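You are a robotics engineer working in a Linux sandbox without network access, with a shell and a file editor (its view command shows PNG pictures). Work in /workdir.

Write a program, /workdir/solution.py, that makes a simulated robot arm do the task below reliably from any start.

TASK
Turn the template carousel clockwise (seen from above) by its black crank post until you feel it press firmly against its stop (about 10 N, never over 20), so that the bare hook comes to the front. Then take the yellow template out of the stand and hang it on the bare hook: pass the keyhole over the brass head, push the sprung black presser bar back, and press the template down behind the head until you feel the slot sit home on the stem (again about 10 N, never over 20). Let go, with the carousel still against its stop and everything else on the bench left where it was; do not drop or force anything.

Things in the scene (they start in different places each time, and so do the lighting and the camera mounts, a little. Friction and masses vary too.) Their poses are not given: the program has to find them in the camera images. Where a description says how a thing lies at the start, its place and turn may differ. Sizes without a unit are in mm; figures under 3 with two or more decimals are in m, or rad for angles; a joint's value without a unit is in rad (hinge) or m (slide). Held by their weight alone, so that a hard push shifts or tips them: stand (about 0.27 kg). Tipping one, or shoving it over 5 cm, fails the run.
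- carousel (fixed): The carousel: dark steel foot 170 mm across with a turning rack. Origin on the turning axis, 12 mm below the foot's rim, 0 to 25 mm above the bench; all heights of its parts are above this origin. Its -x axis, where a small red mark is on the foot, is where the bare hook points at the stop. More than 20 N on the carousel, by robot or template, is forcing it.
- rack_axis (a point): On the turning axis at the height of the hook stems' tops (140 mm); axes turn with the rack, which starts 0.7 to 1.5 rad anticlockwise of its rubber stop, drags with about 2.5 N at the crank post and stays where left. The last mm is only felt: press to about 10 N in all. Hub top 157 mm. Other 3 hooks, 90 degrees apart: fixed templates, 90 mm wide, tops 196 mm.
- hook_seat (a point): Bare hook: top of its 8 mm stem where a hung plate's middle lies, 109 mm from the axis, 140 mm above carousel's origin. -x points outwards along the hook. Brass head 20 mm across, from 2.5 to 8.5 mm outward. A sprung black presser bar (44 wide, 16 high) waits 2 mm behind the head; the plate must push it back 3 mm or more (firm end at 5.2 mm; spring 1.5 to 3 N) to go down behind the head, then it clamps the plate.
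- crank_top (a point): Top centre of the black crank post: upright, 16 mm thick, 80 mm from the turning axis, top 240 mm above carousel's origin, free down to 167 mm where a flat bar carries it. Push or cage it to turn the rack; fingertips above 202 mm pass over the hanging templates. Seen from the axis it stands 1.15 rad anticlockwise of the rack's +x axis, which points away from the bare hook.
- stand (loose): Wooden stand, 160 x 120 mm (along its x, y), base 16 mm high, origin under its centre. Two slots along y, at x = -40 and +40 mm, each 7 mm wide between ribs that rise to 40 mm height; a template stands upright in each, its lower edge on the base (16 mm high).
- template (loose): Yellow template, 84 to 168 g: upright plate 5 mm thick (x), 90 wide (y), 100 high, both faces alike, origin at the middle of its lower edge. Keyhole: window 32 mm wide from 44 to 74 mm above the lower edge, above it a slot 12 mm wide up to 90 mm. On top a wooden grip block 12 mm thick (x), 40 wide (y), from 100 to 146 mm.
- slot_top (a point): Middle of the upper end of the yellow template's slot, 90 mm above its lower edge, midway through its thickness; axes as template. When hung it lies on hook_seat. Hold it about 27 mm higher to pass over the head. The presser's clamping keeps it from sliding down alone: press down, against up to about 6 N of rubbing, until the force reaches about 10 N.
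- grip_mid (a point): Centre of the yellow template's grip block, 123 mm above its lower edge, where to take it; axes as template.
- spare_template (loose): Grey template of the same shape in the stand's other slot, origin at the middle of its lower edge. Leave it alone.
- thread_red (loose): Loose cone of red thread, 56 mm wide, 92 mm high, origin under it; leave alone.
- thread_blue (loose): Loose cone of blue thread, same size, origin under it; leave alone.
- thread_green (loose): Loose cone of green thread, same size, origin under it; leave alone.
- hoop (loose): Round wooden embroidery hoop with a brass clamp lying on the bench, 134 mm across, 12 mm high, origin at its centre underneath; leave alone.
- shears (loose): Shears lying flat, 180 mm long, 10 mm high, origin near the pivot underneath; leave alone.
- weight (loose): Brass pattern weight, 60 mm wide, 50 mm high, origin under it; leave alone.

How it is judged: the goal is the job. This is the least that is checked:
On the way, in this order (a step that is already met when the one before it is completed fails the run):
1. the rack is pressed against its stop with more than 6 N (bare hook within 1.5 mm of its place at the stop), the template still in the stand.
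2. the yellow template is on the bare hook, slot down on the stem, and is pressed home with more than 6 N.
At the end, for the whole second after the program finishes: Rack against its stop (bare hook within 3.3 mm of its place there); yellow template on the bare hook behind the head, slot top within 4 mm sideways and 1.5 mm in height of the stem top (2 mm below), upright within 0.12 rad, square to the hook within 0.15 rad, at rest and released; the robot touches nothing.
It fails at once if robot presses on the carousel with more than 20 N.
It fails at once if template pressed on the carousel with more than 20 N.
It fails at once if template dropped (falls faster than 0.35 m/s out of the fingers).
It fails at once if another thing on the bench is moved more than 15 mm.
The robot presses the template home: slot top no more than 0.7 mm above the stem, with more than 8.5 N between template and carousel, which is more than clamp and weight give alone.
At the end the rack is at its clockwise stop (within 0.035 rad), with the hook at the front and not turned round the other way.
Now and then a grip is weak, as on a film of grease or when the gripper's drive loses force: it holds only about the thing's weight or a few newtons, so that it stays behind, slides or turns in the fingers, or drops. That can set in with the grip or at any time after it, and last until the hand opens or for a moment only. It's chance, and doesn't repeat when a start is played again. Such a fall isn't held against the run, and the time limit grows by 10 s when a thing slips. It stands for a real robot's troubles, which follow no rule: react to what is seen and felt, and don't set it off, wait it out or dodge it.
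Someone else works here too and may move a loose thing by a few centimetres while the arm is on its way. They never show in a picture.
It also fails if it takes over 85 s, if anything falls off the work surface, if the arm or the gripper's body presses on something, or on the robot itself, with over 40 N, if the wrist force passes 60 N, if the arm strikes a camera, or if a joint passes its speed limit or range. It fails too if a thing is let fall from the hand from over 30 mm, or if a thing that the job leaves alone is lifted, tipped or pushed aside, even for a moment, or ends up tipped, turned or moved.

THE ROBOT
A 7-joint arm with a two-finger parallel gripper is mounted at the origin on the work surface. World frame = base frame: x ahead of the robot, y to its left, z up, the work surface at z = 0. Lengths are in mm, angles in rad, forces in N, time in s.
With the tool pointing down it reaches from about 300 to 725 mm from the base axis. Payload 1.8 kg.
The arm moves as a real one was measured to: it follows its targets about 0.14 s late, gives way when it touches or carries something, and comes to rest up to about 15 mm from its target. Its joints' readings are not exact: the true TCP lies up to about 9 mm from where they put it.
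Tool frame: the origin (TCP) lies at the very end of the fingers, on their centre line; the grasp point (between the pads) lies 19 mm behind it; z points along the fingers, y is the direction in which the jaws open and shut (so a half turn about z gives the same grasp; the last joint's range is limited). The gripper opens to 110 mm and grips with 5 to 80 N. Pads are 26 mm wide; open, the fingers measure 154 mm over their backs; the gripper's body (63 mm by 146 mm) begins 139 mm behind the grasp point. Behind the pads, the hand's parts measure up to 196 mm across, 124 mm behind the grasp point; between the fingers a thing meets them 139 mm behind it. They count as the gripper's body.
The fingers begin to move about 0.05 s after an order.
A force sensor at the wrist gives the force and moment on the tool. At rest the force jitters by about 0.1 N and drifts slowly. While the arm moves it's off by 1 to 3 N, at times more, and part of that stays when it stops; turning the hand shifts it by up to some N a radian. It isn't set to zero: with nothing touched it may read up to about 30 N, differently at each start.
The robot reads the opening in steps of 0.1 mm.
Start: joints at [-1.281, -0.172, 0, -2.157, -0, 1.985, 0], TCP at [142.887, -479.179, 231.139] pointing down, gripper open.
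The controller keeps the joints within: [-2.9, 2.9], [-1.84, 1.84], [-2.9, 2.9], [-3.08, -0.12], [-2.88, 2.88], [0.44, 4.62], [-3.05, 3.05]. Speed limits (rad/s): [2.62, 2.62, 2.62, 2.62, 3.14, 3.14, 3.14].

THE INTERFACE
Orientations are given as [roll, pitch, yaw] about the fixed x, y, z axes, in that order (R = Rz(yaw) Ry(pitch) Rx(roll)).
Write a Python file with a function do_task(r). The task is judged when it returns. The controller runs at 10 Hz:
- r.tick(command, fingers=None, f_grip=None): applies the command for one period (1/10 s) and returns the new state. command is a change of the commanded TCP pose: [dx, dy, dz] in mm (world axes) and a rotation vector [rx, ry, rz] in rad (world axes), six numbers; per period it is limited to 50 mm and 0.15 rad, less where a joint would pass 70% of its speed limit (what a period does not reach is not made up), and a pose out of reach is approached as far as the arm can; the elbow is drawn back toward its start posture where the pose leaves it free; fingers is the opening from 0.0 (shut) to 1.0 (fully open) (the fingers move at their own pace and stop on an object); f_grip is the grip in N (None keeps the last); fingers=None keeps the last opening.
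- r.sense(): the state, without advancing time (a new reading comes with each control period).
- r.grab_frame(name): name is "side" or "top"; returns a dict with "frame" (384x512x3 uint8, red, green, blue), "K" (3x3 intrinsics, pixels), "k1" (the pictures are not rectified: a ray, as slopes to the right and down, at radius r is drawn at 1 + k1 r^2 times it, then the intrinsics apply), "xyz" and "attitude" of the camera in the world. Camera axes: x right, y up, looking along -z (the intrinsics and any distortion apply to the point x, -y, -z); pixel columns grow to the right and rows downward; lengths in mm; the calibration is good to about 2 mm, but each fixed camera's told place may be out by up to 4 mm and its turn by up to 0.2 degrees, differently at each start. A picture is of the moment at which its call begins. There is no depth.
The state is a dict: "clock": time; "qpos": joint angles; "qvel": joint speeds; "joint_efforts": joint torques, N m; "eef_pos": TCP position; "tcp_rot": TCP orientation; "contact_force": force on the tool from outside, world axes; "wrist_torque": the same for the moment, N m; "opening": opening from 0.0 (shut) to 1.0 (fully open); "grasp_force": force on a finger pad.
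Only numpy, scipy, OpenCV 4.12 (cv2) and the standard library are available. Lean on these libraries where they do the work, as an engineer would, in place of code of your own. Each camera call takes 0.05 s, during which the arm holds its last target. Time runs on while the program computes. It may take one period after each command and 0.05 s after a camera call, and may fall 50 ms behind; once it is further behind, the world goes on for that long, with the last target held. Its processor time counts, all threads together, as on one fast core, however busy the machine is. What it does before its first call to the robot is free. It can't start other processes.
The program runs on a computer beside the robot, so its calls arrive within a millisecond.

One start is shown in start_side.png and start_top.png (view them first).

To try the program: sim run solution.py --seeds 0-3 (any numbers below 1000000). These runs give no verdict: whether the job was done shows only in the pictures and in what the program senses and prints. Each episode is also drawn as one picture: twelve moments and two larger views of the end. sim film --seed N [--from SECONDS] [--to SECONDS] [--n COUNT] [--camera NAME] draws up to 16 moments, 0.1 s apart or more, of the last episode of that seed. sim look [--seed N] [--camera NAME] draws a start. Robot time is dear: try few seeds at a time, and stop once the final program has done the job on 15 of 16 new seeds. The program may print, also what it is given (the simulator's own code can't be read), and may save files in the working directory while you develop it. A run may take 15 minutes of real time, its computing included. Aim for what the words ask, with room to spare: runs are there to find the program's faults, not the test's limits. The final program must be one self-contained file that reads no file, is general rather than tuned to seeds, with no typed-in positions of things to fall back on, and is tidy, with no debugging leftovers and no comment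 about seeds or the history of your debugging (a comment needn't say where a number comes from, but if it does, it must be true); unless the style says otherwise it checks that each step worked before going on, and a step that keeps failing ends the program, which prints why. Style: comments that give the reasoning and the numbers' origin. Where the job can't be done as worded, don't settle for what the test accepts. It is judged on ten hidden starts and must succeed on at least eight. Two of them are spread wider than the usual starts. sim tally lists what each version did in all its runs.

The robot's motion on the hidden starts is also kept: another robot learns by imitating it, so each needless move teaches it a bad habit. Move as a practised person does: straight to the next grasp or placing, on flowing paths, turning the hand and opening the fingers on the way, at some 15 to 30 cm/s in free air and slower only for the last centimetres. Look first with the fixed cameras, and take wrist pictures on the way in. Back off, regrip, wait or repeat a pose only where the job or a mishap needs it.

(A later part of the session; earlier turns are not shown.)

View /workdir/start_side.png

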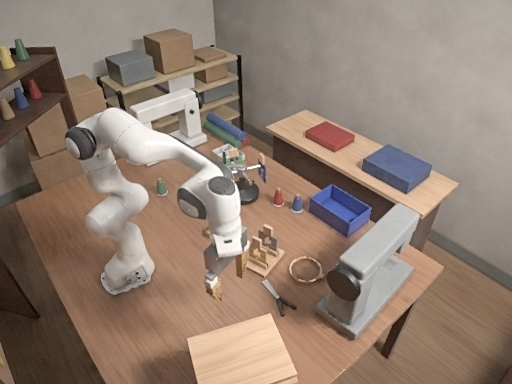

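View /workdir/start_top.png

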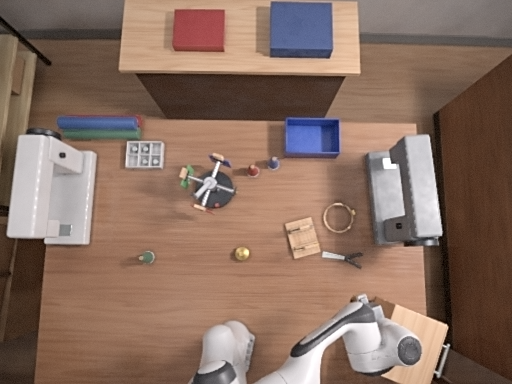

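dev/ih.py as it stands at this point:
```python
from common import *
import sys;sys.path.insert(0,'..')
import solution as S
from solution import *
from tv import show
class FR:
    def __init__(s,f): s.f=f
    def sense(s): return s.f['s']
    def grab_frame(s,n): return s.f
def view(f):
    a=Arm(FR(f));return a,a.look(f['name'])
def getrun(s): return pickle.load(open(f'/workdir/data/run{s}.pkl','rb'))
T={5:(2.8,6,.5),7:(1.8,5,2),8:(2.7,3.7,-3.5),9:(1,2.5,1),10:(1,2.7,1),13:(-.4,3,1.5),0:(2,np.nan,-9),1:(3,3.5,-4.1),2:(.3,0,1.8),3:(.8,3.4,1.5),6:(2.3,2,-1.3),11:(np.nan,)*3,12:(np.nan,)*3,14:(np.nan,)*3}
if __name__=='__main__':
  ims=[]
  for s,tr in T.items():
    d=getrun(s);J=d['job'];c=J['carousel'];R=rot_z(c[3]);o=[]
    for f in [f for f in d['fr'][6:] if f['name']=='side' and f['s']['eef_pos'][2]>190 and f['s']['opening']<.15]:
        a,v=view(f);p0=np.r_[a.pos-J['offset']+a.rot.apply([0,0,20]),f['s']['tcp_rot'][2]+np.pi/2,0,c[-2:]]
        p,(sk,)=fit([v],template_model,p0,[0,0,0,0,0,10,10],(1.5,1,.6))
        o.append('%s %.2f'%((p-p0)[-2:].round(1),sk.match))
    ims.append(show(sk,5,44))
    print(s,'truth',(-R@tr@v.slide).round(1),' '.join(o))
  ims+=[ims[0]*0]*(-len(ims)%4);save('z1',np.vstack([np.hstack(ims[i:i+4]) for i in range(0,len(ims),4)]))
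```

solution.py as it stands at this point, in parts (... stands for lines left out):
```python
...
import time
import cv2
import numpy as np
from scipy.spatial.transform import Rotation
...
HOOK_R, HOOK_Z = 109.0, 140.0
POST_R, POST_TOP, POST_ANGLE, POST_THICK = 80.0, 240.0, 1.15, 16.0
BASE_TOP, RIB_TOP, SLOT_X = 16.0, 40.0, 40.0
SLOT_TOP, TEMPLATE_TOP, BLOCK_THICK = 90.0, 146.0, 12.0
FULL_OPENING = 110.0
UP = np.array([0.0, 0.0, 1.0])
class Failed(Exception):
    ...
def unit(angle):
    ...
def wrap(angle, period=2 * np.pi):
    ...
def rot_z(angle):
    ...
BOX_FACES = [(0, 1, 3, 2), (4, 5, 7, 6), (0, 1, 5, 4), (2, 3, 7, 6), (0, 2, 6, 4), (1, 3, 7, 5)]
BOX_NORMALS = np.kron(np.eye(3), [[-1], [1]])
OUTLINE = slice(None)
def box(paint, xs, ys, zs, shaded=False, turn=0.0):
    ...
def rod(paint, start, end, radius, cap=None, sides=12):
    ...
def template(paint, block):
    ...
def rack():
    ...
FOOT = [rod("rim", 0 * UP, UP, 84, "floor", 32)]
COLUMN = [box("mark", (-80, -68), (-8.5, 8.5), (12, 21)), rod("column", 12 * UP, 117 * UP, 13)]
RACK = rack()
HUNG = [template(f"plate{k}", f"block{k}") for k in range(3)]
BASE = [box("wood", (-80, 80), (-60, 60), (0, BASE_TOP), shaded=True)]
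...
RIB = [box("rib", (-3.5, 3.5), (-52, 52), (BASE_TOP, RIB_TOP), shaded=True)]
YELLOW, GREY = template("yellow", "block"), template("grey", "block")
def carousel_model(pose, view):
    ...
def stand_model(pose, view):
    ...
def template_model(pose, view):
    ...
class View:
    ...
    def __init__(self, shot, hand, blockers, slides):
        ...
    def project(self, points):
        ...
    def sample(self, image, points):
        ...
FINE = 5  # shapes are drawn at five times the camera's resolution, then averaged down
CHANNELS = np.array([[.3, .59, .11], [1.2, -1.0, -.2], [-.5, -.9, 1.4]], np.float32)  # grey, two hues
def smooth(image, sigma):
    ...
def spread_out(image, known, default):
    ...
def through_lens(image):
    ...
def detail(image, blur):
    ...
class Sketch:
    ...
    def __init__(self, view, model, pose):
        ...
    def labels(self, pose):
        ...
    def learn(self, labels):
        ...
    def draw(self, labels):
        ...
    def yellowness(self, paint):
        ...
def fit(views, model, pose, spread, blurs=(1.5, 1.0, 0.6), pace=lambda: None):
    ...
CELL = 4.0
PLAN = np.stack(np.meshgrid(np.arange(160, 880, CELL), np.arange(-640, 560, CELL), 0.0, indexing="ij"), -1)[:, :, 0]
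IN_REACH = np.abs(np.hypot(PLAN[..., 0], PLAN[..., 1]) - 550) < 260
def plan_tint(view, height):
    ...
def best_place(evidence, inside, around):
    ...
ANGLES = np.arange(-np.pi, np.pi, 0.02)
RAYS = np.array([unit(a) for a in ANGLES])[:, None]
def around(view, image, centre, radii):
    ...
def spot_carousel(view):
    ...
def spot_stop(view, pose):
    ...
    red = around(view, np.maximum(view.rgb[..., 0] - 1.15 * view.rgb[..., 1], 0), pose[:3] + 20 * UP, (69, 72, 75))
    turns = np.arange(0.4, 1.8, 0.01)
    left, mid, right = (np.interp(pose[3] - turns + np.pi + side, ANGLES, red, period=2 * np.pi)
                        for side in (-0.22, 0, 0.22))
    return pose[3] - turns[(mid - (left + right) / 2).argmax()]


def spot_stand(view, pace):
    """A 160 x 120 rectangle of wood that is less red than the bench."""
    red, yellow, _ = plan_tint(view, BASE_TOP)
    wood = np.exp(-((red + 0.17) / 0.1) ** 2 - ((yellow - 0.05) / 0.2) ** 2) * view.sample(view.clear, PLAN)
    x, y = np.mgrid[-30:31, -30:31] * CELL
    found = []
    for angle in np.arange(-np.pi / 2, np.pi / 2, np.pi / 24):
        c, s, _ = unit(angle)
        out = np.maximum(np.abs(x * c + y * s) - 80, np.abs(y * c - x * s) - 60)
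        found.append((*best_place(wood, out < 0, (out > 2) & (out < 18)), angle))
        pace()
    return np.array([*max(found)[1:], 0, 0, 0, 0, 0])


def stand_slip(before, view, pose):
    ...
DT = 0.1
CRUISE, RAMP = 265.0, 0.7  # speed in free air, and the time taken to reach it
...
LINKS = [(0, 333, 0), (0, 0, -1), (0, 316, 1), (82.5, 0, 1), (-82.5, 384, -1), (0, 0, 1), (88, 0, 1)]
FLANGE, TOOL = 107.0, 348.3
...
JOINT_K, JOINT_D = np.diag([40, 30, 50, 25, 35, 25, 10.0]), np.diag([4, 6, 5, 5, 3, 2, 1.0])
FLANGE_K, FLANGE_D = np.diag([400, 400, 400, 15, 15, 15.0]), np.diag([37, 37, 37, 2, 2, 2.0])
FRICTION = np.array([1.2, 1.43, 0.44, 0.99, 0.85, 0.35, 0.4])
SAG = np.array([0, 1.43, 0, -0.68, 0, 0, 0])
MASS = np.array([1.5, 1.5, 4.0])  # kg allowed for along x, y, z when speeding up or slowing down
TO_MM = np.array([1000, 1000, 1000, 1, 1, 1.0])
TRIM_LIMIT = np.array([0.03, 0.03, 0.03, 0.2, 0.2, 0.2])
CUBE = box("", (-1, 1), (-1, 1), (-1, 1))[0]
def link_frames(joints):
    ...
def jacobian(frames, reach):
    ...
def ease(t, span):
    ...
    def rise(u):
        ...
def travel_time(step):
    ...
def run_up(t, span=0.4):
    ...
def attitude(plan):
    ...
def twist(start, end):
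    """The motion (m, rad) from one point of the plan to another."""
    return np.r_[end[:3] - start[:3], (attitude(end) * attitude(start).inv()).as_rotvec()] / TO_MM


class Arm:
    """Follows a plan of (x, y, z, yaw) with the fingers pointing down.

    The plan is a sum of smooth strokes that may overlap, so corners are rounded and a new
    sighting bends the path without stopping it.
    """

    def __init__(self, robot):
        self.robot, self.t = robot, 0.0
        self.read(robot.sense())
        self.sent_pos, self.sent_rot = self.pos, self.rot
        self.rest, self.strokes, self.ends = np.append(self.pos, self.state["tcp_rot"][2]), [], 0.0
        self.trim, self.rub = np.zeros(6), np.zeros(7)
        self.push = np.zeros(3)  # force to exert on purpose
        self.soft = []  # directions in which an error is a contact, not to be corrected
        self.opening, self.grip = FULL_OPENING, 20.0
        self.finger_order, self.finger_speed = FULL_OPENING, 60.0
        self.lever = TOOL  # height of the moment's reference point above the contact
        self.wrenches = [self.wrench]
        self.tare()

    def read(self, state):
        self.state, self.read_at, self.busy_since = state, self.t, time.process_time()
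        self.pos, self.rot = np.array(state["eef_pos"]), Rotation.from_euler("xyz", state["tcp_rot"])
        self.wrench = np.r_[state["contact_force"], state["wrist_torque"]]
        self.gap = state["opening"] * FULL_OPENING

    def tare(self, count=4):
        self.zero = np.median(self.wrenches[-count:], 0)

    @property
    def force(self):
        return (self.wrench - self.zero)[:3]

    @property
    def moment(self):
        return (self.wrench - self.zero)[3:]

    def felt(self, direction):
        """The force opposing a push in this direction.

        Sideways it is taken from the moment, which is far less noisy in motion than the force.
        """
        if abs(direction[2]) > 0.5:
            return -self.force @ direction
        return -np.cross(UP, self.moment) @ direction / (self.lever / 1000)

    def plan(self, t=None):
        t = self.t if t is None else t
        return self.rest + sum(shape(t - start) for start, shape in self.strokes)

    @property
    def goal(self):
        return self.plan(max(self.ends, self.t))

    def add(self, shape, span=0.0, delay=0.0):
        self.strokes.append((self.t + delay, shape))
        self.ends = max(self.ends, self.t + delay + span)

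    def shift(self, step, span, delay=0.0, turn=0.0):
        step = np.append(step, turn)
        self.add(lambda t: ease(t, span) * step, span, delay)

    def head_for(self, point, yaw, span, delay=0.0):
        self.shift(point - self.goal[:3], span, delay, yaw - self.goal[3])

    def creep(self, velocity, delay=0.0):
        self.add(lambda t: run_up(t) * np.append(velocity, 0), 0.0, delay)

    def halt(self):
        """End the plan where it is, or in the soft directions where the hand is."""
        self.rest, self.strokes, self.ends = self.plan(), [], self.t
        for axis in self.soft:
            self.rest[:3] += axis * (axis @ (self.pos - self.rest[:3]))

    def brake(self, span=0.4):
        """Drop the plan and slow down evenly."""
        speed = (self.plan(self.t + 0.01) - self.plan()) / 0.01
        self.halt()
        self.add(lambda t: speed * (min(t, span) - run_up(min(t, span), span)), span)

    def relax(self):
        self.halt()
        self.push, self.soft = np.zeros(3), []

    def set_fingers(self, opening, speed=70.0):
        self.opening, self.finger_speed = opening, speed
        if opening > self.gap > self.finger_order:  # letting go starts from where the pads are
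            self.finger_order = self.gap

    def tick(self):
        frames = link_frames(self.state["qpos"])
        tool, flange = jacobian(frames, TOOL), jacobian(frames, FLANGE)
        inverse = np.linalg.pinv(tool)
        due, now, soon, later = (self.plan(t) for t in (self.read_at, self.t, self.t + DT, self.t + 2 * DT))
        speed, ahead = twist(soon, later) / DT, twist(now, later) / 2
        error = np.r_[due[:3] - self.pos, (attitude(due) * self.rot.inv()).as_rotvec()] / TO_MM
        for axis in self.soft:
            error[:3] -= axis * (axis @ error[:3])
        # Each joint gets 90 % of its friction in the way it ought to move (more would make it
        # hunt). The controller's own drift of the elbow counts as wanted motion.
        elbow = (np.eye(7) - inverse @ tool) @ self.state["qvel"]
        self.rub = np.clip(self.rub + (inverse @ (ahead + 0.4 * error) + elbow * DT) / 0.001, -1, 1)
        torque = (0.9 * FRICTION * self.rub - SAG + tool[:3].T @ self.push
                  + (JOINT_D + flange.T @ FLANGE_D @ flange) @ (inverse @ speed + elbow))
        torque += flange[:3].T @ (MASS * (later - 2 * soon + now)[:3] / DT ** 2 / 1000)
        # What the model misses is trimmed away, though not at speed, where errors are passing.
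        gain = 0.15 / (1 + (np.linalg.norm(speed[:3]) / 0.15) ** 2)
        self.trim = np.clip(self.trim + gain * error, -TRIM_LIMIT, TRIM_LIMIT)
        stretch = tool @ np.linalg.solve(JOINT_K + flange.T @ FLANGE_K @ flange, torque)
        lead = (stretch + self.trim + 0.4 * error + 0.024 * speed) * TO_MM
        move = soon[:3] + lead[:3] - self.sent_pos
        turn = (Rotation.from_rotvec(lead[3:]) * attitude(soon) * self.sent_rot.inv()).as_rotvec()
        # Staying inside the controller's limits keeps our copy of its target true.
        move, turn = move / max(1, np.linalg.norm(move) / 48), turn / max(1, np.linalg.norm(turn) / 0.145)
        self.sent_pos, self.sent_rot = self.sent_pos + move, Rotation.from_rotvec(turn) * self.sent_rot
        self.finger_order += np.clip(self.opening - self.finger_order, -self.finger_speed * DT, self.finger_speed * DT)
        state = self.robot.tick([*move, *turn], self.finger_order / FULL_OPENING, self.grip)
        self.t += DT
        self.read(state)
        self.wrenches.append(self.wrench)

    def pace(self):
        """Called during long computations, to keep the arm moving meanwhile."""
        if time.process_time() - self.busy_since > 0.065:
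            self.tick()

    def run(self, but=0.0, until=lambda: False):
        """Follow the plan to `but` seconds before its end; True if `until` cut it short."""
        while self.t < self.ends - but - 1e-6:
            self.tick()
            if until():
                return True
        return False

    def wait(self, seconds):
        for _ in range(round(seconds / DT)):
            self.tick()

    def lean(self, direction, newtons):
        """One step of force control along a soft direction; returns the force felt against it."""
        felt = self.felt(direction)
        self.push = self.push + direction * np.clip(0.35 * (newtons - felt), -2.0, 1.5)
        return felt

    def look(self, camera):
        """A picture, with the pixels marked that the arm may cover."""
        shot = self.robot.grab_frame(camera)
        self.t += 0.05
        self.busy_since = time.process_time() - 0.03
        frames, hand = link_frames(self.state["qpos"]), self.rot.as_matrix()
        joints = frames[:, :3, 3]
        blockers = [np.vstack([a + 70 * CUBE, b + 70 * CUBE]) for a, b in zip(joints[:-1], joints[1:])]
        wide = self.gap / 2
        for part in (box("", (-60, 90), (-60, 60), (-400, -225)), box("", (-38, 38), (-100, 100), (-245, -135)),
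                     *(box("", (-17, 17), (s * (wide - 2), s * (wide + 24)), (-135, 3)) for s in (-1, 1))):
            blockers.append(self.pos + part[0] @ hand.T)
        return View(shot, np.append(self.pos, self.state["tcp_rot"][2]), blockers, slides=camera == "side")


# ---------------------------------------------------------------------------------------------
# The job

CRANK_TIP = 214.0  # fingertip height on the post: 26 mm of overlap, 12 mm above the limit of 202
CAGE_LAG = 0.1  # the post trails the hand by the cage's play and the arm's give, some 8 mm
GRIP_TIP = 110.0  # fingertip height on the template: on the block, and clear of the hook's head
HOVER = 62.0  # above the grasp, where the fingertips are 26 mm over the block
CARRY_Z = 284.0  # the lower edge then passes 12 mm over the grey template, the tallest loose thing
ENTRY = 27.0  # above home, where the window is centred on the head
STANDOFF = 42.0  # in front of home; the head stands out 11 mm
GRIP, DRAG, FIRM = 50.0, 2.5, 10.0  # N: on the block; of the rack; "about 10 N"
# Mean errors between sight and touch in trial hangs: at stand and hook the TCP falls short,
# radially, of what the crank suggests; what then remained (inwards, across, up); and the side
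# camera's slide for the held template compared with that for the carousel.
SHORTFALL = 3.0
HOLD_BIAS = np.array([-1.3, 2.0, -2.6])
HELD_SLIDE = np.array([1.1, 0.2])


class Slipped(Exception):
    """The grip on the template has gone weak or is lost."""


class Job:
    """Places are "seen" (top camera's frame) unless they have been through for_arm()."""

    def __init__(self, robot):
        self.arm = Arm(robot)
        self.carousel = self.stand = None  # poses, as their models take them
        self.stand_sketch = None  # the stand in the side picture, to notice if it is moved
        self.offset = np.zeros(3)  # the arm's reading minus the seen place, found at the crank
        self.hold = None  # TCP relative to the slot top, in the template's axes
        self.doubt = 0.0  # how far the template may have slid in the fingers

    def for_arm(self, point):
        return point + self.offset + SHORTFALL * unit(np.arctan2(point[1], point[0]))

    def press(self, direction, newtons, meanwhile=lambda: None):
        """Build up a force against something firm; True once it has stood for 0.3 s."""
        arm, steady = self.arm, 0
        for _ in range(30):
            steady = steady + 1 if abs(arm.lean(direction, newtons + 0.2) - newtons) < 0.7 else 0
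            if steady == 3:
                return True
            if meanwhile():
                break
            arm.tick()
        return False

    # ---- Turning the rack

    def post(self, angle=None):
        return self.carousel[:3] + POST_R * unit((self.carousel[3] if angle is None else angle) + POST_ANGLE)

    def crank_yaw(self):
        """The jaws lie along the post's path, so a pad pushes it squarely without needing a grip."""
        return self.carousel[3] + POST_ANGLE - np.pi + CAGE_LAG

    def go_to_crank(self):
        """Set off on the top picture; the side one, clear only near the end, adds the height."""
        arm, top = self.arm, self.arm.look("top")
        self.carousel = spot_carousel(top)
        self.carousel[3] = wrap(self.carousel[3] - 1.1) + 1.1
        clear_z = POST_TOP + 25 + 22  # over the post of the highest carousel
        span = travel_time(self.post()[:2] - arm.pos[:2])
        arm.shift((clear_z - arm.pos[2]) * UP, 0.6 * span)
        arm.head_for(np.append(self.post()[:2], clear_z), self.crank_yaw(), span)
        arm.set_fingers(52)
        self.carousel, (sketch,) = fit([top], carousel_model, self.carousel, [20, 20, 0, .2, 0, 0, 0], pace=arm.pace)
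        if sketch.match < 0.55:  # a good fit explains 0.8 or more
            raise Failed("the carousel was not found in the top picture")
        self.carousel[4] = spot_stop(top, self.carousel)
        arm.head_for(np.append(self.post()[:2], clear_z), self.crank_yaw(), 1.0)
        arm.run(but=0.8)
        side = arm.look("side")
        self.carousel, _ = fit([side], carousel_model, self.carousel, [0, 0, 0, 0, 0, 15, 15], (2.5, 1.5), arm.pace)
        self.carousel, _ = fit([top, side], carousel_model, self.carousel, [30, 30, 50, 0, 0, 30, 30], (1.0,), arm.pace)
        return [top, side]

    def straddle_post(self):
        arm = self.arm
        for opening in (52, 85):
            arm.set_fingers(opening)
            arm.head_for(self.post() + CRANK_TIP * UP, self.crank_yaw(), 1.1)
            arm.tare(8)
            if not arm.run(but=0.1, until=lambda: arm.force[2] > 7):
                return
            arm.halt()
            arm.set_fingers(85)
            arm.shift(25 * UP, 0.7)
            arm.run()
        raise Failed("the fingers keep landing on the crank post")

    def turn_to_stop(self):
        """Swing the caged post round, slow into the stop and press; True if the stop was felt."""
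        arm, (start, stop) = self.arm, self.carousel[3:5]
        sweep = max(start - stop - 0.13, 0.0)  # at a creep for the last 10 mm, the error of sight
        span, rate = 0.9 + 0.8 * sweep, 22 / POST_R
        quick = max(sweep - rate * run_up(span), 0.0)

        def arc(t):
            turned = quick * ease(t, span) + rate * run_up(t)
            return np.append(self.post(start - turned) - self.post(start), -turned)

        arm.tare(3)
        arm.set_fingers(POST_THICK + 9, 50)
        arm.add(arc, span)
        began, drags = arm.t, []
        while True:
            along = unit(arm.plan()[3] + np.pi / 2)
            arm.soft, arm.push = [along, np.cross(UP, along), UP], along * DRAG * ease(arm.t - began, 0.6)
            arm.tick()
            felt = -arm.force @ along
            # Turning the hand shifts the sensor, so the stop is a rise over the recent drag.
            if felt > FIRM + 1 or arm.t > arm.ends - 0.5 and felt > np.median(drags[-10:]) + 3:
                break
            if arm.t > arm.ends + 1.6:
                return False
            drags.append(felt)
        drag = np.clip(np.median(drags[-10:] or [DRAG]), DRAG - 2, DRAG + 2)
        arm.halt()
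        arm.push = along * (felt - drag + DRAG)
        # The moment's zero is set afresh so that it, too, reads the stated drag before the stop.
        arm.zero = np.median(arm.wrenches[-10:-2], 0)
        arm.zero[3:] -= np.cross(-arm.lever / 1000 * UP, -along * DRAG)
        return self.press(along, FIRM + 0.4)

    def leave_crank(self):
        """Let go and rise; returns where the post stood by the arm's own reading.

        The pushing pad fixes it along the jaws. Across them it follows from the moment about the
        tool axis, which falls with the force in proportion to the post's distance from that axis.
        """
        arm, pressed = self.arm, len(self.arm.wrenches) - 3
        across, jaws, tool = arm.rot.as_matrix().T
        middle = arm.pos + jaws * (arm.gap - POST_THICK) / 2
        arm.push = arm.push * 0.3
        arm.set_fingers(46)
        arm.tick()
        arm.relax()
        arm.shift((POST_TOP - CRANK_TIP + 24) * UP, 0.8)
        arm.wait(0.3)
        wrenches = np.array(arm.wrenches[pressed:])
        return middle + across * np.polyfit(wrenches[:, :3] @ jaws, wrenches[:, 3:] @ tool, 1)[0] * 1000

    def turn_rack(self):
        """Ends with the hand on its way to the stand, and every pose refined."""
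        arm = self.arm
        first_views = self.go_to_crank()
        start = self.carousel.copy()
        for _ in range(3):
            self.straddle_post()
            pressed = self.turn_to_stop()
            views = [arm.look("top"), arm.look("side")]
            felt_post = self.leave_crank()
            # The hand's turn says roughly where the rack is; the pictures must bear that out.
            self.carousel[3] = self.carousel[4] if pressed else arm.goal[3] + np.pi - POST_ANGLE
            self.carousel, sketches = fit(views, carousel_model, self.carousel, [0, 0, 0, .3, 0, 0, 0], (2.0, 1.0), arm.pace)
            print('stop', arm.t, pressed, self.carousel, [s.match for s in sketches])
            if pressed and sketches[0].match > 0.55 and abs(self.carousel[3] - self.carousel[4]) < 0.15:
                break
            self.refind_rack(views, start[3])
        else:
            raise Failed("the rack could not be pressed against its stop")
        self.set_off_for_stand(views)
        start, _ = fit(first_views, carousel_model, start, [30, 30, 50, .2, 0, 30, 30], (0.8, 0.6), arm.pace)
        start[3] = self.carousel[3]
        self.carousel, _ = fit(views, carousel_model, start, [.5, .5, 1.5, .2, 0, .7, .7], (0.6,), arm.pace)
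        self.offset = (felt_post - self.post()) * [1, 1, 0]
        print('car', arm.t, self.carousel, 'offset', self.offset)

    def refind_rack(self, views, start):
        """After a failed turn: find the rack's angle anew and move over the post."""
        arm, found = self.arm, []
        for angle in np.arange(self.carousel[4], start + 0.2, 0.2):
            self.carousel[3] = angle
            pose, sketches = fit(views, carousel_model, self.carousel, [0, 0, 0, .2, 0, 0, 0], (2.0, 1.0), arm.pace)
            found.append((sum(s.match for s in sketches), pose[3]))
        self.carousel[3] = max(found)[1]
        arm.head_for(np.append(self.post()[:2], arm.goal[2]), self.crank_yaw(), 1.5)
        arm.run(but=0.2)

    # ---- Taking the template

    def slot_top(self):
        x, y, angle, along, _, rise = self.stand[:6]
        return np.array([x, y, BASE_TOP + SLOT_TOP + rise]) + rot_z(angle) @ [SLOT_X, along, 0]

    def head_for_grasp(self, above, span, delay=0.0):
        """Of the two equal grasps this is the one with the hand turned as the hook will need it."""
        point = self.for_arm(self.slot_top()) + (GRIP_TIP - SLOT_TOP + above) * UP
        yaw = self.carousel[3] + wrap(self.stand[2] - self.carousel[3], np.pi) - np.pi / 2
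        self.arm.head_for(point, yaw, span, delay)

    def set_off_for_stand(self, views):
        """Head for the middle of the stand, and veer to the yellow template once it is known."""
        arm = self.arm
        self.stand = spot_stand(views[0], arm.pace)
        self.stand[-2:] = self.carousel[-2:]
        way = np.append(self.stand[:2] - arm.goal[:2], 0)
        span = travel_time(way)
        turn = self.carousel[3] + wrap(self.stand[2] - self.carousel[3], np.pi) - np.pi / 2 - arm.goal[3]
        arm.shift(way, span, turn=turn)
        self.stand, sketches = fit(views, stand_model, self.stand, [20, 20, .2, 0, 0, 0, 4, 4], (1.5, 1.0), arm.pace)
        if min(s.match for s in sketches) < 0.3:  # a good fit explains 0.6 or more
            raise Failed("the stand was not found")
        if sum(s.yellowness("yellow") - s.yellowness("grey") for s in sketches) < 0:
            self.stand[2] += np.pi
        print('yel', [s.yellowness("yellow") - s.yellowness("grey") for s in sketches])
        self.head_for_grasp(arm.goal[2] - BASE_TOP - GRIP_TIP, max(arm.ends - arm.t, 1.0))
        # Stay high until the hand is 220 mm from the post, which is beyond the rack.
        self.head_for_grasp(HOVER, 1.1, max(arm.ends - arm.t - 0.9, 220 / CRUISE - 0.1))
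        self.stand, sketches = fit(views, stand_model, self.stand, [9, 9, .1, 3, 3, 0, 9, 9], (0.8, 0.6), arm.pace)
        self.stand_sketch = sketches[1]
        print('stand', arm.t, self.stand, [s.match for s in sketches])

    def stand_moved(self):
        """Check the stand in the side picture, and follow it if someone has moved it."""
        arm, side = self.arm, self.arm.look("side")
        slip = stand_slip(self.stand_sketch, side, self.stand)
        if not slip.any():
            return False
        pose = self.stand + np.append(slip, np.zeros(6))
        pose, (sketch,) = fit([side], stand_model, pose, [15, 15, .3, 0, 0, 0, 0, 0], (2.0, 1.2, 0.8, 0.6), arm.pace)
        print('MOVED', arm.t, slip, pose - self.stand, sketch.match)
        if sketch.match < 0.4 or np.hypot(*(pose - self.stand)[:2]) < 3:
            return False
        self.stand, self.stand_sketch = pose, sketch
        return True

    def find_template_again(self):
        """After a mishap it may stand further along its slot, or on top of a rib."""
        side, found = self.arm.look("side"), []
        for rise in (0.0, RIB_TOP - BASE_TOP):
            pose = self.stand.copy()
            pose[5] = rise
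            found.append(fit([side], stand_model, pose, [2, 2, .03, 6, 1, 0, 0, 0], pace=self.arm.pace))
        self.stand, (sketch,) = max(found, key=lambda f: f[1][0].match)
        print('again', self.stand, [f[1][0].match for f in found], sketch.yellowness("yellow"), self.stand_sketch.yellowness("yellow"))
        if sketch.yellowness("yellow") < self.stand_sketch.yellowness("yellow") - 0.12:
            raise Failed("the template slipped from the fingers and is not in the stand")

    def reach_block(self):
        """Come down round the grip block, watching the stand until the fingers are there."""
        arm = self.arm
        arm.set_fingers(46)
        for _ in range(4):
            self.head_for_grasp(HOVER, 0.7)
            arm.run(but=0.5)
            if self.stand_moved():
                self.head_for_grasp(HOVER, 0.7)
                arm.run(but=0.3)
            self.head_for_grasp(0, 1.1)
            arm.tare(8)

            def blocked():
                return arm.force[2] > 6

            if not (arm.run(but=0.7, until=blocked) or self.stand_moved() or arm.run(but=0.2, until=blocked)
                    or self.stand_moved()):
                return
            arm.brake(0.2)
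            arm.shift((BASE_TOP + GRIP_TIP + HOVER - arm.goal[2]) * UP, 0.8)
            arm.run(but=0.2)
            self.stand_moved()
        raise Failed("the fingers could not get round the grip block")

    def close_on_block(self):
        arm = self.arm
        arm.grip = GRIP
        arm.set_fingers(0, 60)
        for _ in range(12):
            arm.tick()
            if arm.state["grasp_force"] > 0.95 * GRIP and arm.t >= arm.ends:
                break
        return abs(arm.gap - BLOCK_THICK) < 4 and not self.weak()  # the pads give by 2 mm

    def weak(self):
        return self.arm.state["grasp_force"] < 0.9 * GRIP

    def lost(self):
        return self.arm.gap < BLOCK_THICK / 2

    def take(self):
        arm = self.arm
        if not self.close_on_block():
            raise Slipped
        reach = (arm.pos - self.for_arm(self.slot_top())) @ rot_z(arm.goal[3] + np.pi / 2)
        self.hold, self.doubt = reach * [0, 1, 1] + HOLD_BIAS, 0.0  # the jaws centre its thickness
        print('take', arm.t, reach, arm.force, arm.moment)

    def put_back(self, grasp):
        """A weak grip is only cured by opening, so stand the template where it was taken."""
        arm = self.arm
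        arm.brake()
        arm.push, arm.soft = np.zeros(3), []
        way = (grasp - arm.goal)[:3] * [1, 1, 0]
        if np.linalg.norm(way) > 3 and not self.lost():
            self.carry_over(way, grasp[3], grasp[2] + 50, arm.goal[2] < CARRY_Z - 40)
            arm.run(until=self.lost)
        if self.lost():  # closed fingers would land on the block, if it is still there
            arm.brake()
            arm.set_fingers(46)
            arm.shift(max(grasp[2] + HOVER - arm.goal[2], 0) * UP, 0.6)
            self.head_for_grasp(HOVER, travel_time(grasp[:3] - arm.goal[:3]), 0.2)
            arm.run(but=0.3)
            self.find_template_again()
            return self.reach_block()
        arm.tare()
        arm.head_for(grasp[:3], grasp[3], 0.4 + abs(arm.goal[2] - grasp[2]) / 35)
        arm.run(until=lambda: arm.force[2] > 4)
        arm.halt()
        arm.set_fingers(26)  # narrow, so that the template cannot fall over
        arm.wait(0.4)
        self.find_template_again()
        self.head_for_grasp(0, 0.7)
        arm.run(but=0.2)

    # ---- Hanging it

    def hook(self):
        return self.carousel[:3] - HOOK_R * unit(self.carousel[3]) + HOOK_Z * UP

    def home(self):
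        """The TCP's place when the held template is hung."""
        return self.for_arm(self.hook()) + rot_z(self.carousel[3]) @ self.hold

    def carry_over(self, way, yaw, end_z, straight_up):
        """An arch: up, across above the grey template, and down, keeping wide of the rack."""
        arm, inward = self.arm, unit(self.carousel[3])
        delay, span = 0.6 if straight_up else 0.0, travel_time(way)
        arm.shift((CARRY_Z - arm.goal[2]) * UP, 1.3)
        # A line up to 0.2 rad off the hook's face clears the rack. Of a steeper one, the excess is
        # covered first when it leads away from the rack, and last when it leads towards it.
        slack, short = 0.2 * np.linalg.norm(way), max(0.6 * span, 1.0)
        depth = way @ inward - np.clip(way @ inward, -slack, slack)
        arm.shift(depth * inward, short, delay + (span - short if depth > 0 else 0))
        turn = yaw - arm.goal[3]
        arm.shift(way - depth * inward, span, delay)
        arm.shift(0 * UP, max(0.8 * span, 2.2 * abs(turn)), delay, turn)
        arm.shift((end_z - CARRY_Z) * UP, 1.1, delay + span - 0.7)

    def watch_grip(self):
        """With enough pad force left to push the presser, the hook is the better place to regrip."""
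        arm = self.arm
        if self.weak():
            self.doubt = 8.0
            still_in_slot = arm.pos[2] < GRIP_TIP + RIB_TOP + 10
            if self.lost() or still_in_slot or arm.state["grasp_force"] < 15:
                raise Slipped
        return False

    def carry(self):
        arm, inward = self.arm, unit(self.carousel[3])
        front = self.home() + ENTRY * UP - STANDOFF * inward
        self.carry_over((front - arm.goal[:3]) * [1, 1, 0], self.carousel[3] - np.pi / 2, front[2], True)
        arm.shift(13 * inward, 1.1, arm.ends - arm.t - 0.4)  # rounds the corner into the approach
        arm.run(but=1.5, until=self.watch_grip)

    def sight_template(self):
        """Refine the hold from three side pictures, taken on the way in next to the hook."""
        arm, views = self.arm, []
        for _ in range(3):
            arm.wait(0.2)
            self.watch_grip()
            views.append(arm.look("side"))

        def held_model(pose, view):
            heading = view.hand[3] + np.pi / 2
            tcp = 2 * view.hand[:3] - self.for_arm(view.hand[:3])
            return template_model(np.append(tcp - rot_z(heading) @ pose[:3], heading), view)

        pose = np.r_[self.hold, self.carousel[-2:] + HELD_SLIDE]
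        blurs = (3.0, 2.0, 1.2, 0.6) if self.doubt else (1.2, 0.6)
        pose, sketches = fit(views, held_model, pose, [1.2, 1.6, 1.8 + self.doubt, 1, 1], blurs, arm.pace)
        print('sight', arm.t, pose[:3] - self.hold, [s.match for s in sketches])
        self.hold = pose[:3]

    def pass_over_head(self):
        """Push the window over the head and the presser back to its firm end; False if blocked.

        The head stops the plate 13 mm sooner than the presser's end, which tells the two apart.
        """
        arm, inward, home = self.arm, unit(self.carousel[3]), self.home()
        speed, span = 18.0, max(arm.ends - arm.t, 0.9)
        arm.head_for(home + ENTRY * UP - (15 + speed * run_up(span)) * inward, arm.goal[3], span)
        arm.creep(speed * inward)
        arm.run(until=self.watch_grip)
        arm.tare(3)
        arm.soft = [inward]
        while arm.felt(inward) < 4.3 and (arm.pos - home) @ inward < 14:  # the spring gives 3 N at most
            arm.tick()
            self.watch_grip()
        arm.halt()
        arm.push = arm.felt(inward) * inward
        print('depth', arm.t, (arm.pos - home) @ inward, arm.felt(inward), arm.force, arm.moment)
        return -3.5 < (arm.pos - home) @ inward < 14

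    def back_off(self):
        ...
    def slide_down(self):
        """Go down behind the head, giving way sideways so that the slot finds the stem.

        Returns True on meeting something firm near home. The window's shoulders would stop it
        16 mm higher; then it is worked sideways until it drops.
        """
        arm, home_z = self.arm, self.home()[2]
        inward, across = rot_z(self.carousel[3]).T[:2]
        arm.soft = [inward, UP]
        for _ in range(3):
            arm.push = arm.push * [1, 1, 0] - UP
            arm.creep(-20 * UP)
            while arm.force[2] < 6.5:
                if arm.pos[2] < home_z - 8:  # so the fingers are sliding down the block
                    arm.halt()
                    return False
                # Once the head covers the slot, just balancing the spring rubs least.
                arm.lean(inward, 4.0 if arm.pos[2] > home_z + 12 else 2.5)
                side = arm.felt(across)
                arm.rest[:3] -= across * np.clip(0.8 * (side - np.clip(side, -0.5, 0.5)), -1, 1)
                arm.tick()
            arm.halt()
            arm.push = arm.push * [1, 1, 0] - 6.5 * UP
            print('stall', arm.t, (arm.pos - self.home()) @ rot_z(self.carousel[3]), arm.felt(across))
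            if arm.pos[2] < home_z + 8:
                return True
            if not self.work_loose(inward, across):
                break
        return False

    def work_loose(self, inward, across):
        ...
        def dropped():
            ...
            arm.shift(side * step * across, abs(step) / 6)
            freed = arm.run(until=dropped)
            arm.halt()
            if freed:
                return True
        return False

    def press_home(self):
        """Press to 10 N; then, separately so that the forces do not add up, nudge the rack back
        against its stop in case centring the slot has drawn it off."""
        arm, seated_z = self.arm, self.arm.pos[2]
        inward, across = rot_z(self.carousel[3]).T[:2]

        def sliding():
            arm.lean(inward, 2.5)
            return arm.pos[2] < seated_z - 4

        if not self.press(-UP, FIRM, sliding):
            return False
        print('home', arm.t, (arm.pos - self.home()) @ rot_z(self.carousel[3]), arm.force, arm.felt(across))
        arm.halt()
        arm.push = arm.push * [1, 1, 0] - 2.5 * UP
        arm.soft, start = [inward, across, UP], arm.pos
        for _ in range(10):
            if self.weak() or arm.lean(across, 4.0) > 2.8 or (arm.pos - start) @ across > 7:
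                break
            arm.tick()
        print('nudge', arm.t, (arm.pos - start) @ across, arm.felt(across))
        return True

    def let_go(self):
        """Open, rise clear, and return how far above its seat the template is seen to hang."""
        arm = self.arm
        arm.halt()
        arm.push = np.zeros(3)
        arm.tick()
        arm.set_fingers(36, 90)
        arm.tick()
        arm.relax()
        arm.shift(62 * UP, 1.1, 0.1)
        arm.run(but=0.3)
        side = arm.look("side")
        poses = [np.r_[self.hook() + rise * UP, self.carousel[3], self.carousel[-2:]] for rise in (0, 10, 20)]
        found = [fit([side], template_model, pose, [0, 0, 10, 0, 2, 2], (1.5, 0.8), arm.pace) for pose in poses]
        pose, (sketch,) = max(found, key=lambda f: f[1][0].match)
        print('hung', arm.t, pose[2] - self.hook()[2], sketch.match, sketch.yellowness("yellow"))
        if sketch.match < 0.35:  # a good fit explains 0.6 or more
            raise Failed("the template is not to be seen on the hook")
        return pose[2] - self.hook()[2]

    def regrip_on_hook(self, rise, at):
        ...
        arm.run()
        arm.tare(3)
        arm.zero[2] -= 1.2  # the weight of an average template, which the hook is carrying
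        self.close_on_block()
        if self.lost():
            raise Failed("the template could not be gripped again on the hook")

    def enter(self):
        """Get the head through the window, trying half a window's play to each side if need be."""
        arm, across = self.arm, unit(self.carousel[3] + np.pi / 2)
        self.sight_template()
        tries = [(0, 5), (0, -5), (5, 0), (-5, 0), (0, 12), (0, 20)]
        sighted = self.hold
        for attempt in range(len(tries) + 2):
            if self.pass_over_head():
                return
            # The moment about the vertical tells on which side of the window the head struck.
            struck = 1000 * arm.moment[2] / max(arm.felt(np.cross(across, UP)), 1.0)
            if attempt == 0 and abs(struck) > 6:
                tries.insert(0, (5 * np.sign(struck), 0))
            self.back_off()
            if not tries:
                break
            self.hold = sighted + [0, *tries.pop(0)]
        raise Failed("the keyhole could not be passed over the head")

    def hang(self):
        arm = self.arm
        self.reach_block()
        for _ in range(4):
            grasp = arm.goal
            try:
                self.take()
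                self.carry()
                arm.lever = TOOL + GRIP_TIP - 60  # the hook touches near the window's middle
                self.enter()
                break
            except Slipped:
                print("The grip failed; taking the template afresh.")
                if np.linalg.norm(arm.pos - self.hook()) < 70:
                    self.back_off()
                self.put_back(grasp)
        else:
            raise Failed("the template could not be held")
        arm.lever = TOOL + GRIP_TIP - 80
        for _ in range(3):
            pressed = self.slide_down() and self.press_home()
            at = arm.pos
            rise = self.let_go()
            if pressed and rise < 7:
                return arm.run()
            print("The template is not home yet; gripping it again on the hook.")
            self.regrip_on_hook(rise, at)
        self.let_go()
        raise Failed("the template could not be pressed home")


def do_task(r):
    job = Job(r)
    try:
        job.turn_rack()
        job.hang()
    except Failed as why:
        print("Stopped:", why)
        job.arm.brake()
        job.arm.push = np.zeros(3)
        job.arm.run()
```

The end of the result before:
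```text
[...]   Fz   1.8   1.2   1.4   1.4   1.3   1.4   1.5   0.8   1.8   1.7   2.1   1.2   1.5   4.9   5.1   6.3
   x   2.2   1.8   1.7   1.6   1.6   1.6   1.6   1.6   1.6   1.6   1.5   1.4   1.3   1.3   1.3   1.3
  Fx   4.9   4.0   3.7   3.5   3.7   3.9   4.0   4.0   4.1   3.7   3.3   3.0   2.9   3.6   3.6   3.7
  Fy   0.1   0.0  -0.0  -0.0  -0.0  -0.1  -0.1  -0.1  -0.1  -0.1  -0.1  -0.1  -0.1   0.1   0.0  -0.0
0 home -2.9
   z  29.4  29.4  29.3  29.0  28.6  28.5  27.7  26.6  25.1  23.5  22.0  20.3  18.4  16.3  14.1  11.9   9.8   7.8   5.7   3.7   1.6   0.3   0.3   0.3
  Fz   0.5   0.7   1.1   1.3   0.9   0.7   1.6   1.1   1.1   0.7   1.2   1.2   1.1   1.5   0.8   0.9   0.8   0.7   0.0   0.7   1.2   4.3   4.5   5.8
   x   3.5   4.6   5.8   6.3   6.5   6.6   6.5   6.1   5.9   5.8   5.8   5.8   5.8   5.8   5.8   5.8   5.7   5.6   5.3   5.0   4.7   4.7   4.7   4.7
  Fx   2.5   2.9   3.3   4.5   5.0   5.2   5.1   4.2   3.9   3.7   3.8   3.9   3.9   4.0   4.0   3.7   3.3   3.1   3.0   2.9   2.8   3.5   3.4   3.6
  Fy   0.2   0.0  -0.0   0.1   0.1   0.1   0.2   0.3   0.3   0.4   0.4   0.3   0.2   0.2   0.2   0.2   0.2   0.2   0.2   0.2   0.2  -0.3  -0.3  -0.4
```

```bash
cd /workdir/dev; python3 - <<'E'
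t=open('p1_vision.py').read()
t=t.replace('''def spot_stand(view, pace):
    """A 160 x 120 rectangle of wood that is less red than the bench."""''','''def spot_stand(view, carousel, pace):
    """A 160 x 120 rectangle that is 5 to 12 % less red than the bench but just as yellow."""''')
a=t.index("    wood = np.exp(");b=t.index("    x, y = np.mgrid[-30")
t=t[:a]+'''    wood = np.clip((0.01 - red) / 0.07, 0, 1) * (red > -0.2) * (np.abs(yellow) < 0.13)
    wood *= view.sample(view.clear, PLAN) * (np.linalg.norm((PLAN - carousel[:3])[..., :2], axis=-1) > 100)
'''+t[b:]
open('p1_vision.py','w').write(t)

t=open('p2_arm.py').read()
t=t.replace("self.lever = TOOL  # height","self.lever = TOOL - 10  # height")
t=t.replace('''    def look(self''','''    def give_way(self, direction):
        """One step of yielding to whatever pushes the hand with more than 0.5 N along a direction."""
        felt = self.felt(direction)
        self.rest[:3] -= direction * np.clip(0.8 * (felt - np.clip(felt, -0.5, 0.5)), -1, 1)

    def look(self''')
open('p2_arm.py','w').write(t)

t=open('p3_task.py').read()
def rep(a,b,new):
    global t
    i=t.index(a);j=t.index(b,i);t=t[:i]+new+t[j:]
t=t.replace("spot_stand(views[0], arm.pace)","spot_stand(views[0], self.carousel, arm.pace)")
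rep("        began, drags = arm.t, []","    def leave_crank",'''        began, drags, stalled = arm.t, [], 0
        while stalled < 2:
            along, before = unit(arm.plan()[3] + np.pi / 2), arm.pos
            arm.soft, arm.push = [along, np.cross(UP, along), UP], along * DRAG * ease(arm.t - began, 0.6)
            arm.tick()
            felt, speed = arm.felt(along), (arm.pos - before) @ along / DT
            if speed > 12 and felt > 1:
                drags.append(felt)
            # The stop is a hand that no longer advances although it pushes well above the drag.
            stalled = 2 if felt > FIRM else stalled + 1 if speed < 8 and felt > DRAG + 2 else 0
            if arm.t > arm.ends + 2.0:
                return False
        arm.halt()
        arm.push, at_stop = along * felt, arm.pos
        # Turning the hand shifts the sensor, so 8 N are added to the drag as it has just read.
        drag = np.clip(np.median(drags[-8:] or [DRAG]), DRAG - 0.5, DRAG + 2)
        print('drag', drag, felt, arm.t - arm.ends)
        return self.press(along, drag + 8, lambda: (arm.pos - at_stop) @ along > 8)

''')
rep("    def close_on_block","    def weak",'''    def close_on_block(self):
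        """Close, slowly at the last and yielding, so that the light stand is not shoved."""
        arm = self.arm
        arm.grip = GRIP
        for _ in range(20):
            arm.set_fingers(0, 80 if arm.finger_order > 24 else 40)
            if arm.gap < 24:
                arm.give_way(unit(arm.goal[3] + np.pi / 2))
            else:
                arm.tare(2)
            arm.tick()
            if arm.state["grasp_force"] > 0.95 * GRIP and arm.t >= arm.ends:
                break
        arm.set_fingers(0)
        return abs(arm.gap - BLOCK_THICK) < 4 and not self.weak()  # the pads give by 2 mm

''')
t=t.replace("        self.doubt = 0.0  # how far the template may have slid in the fingers\n","        self.tries = [(0, 5), (0, -5), (5, 0), (-5, 0)]  # across and up, should the keyhole miss\n        self.touched_at = None  # the sensor reading from which on the rack may have been tugged\n")
t=t.replace("self.hold, self.doubt = reach * [0, 1, 1] + HOLD_BIAS, 0.0","self.hold = reach * [0, 1, 1] + HOLD_BIAS")
rep("    def put_back","    # ---- Hanging it",'''    def put_back(self, grasp):
        """A weak grip is only cured by opening, and the template may have slid or turned in it,
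        so stand it where it was taken and get ready to take it afresh."""
        arm = self.arm
        arm.brake()
        arm.push, arm.soft = np.zeros(3), []
        arm.run(but=0.2)
        way = (grasp - arm.goal)[:3] * [1, 1, 0]
        if np.linalg.norm(way) > 3 and not self.lost():
            # It can hang up to 36 mm lower than it did before it falls out.
            self.carry_over(way, grasp[3], CARRY_Z + 30, grasp[2] + 70, 0.2)
            arm.run(but=0.2, until=self.lost)
        if not self.lost():
            arm.tare(2)
            arm.creep(-26 * UP)
            while arm.plan()[2] > grasp[2] + 1 and arm.force[2] < 4 and not self.lost():
                arm.tick()
        arm.brake(0.2)
        if self.lost():  # it may have stayed in the stand, or dropped back into it
            arm.set_fingers(46)
            arm.shift(max(grasp[2] + HOVER - arm.goal[2], 0) * UP, 0.6)
            self.head_for_grasp(HOVER, travel_time(grasp[:3] - arm.goal[:3]), 0.2)
            arm.run(but=0.3)
            self.find_template_again()
            self.reach_block()
        else:
            arm.set_fingers(26)  # narrow, so that it cannot fall over if it stands on a rib
            arm.wait(0.4)
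            self.find_template_again()
            self.head_for_grasp(0, 0.6)
            arm.run(but=0.2)

''')
t=t.replace("def carry_over(self, way, yaw, end_z, straight_up):","def carry_over(self, way, yaw, top_z, end_z, delay):").replace("        delay, span = 0.6 if straight_up else 0.0, travel_time(way)\n        arm.shift((CARRY_Z - arm.goal[2]) * UP, 1.3)","        span = travel_time(way)\n        arm.shift((top_z - arm.goal[2]) * UP, 1.3)")
t=t.replace("arm.shift((end_z - CARRY_Z) * UP, 1.1, delay + span - 0.7)","arm.shift((end_z - top_z) * UP, 1.1, delay + span - 0.65)")
t=t.replace("self.carousel[3] - np.pi / 2, front[2], True)","self.carousel[3] - np.pi / 2,\n                        CARRY_Z, front[2], 0.6)  # by 0.6 s it is well out of the slot")
rep("    def watch_grip","    def carry(self",'''    def watch_grip(self):
        if self.weak():
            raise Slipped

''')
rep("        blurs = (3.0","    def pass_over_head",'''        pose, sketches = fit(views, held_model, pose, [1.2, 1.6, 1.8, 1, 1], (1.2, 0.6), arm.pace)
        print('sight', arm.t, pose[:3] - self.hold, [s.match for s in sketches])
        if max(s.match for s in sketches) < 0.35:  # in its place it gives 0.5 or more
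            raise Slipped
        self.hold = pose[:3]

''')
t=t.replace("        arm.tare(3)\n        arm.soft = [inward]\n","        arm.tare(3)\n        arm.soft, self.touched_at = [inward], self.touched_at or len(arm.wrenches)\n")
rep("                side = arm.felt(across)","                arm.tick()","                arm.give_way(across)\n")
t=t.replace("arm.pos[2] < home_z - 8:  # so the fingers are sliding down the block","arm.pos[2] < home_z - 8.5:  # so the fingers are sliding down the block")
rep("    def press_home","    def let_go",'''    def press_home(self):
        arm, seated_z = self.arm, self.arm.pos[2]

        def sliding():
            arm.lean(unit(self.carousel[3]), 2.5)
            return arm.pos[2] < min(seated_z - 4, self.home()[2] - 8.5)

        ok = self.press(-UP, FIRM, sliding)
        print('home', arm.t, (arm.pos - self.home()) @ rot_z(self.carousel[3]), arm.force)
        return ok

    def restore_rack(self):
        """Nudge the rack back against its stop if the template may have drawn it off.

        Its drag is 1.8 N at the hook; a tug of two thirds of that counts. This comes after the
        press so that the two forces do not add up.
        """
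        arm = self.arm
        inward, across = rot_z(self.carousel[3]).T[:2]
        moments = (np.array(arm.wrenches[self.touched_at:]) - arm.zero)[:, 3:]
        tug = 1000 * (moments @ inward / arm.lever - moments[:, 2] / HOOK_R).max()
        print('tug', tug)
        if tug < 1.2:
            return
        arm.halt()
        arm.push = arm.push * [1, 1, 0] - 2.5 * UP
        arm.soft = [inward, across, UP]
        limit = arm.pos @ across + (6 if tug < 2 else 12)  # the slot's play is 4 mm
        for _ in range(20):
            if self.weak() or arm.lean(across, 4.0) > 2.9 or arm.pos @ across > limit:
                break
            arm.tick()
        print('nudge', arm.t, arm.pos @ across - limit, arm.felt(across))

''')
rep("    def enter(self)","def do_task",'''    def enter(self):
        """Get the head through the window, trying a little to one side after a miss."""
        arm = self.arm
        self.sight_template()
        sighted = self.hold
        for attempt in range(3):
            if self.pass_over_head():
                return
            # The moment about the vertical tells if the head struck left or right of the window.
            struck = 1000 * arm.moment[2] / max(arm.felt(unit(self.carousel[3])), 1.0)
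            self.back_off()
            if attempt == 0 and abs(struck) > 6:
                self.hold = sighted + [0, 5 * np.sign(struck), 0]
            elif attempt < 2:
                self.hold = sighted + [0, *self.tries[0]]
                self.tries.append(self.tries.pop(0))
        raise Slipped  # the likeliest reason for so large a miss

    def bring_to_hook(self):
        arm = self.arm
        arm.lever = TOOL + GRIP_TIP - 70  # the hook touches some 70 mm above the lower edge
        self.reach_block()
        while True:
            grasp = arm.goal
            try:
                self.take()
                grasp = arm.goal
                self.carry()
                return self.enter()
            except Slipped:
                print("The template is not held as it should be; setting it down to take it afresh.")
                if np.linalg.norm(arm.pos - self.hook()) < 70:
                    self.back_off()
                self.put_back(grasp)
            if arm.t > 66:  # another try takes 13 s of the 85 allowed
                arm.shift(HOVER * UP, 1.0)
                raise Failed("the template could not be brought over the hook's head in time")

    def seat(self):
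        for tries_left in (2, 1, 0):
            pressed = self.slide_down() and self.press_home()
            if pressed:
                self.restore_rack()
            at = self.arm.pos
            rise = self.let_go()
            if pressed and rise < 7:  # seated it is seen within 3 mm; on the shoulders it is 16 up
                return self.arm.run()
            if tries_left:
                print("The template is not home yet; gripping it again on the hook.")
                self.regrip_on_hook(rise, at)
        raise Failed("the template could not be pressed home")


''')
t=t.replace("        job.hang()\n","        job.bring_to_hook()\n        job.seat()\n")
open('p3_task.py','w').write(t)
E
cat p1_vision.py p2_arm.py p3_task.py > ../solution.py; cat > margin.py <<'E'
from ih import *
import glob,re
orig=S.best_place;rec=[]
def bp(e,i,a):
    rec.append(cv2.filter2D(e.astype(np.float32),-1,i/i.sum()-a/a.sum()));return orig(e,i,a)
S.best_place=bp
def marg():
    sc=np.where(IN_REACH,np.max(rec,0),-1);rec.clear();at=np.unravel_index(sc.argmax(),sc.shape);far=np.linalg.norm(PLAN-PLAN[at],axis=-1)>110
    return '%.2f/%.2f'%(sc.max(),sc[far].max())
for s in sorted(int(re.findall(r'\d+',f)[0]) for f in glob.glob('../data/run*.pkl')):
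    if s<int(sys.argv[1]): continue
    d=getrun(s);c=spot_carousel(view(d['fr'][0])[1]);m=marg();st=spot_stand(view(d['fr'][2])[1],c,lambda:0)
    print(s,m,c[:2]-d['job']['carousel'][:2],marg(),st[:2]-d['job']['stand'][:2],wrap(st[2]-d['job']['stand'][2],np.pi).round(2))
E
OMP_NUM_THREADS=1 python3 margin.py 0
```

```text
0 0.52/0.22 [-1.02  1.78] 0.75/0.39 [0.61 0.17] 0.06
1 0.61/0.12 [-0.68 -2.67] 0.85/0.20 [-1.51 -0.99] -0.01
2 0.53/0.21 [1.94 2.59] 0.71/0.24 [ 0.82 -1.88] -0.05
3 0.50/0.14 [ 3.1  -0.65] 0.91/0.27 [ 0.57 -0.58] 0.02
4 0.53/0.21 [-0.7  -2.01] 0.90/0.25 [ 0.43 -1.6 ] 0.03
5 0.53/0.14 [ 2.34 -1.63] 0.84/0.25 [ 0.06 -1.5 ] -0.03
6 0.36/0.17 [-0.89  1.65] 0.80/0.26 [-0.85 -0.4 ] 0.0
7 0.51/0.14 [1.   2.89] 0.87/0.39 [-1.21 -1.12] 0.02
8 0.52/0.20 [ 0.5 -2.5] 0.78/0.25 [1.05 0.31] -0.03
9 0.47/0.21 [-0.33 -1.16] 0.73/0.48 [2.51 0.19] -0.0
10 0.50/0.20 [ 3.09 -0.3 ] 0.83/0.31 [0.26 0.3 ] 0.03
11 0.55/0.24 [-0.94  2.24] 0.78/0.46 [ 0.57 -1.49] 0.03
12 0.54/0.10 [-1.94 -0.69] 0.84/0.31 [ 0.61 -2.72] 0.0
13 0.45/0.15 [2.59 2.31] 0.78/0.31 [0.37 1.02] -0.06
14 0.53/0.15 [-2.55  1.07] 0.87/0.34 [1.71 1.19] 0.01
15 0.41/0.14 [0.93 1.43] 0.84/0.23 [-1.    0.02] 0.05
16 0.52/0.13 [-1.63 -5.35] 0.92/0.25 [1.37 0.55] -0.03
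17 0.36/0.16 [-0.9   2.01] 0.72/0.30 [-1.78  0.44] 0.03
18 0.53/0.23 [-1.74 -1.08] 0.83/0.32 [0.01 1.14] -0.07
19 0.45/0.27 [-0.47 -3.68] 0.85/0.39 [ 0.43 -1.93] 0.04
20 0.53/0.14 [-2.02 -2.3 ] 0.81/0.38 [-0.88 -2.2 ] 0.02
21 0.41/0.29 [ 2.44 -1.45] 0.80/0.32 [-1.73  0.39] 0.01
22 0.54/0.19 [-2.03 -4.06] 0.86/0.25 [ 0.16 -1.28] 0.0
23 0.47/0.20 [-0.94 -1.69] 0.75/0.27 [0.89 0.48] -0.05
24 0.43/0.24 [1.24 1.67] 0.78/0.25 [2.21 0.94] -0.04
25 0.38/0.13 [-4.22  1.35] 0.79/0.27 [-229.38 -175.6 ] -0.4
26 0.46/0.19 [-1.61 -4.18] 0.86/0.29 [-1.79 -2.94] -0.05
27 0.52/0.16 [-0.69 -1.37] 0.92/0.24 [ 0.12 -0.08] -0.0
```

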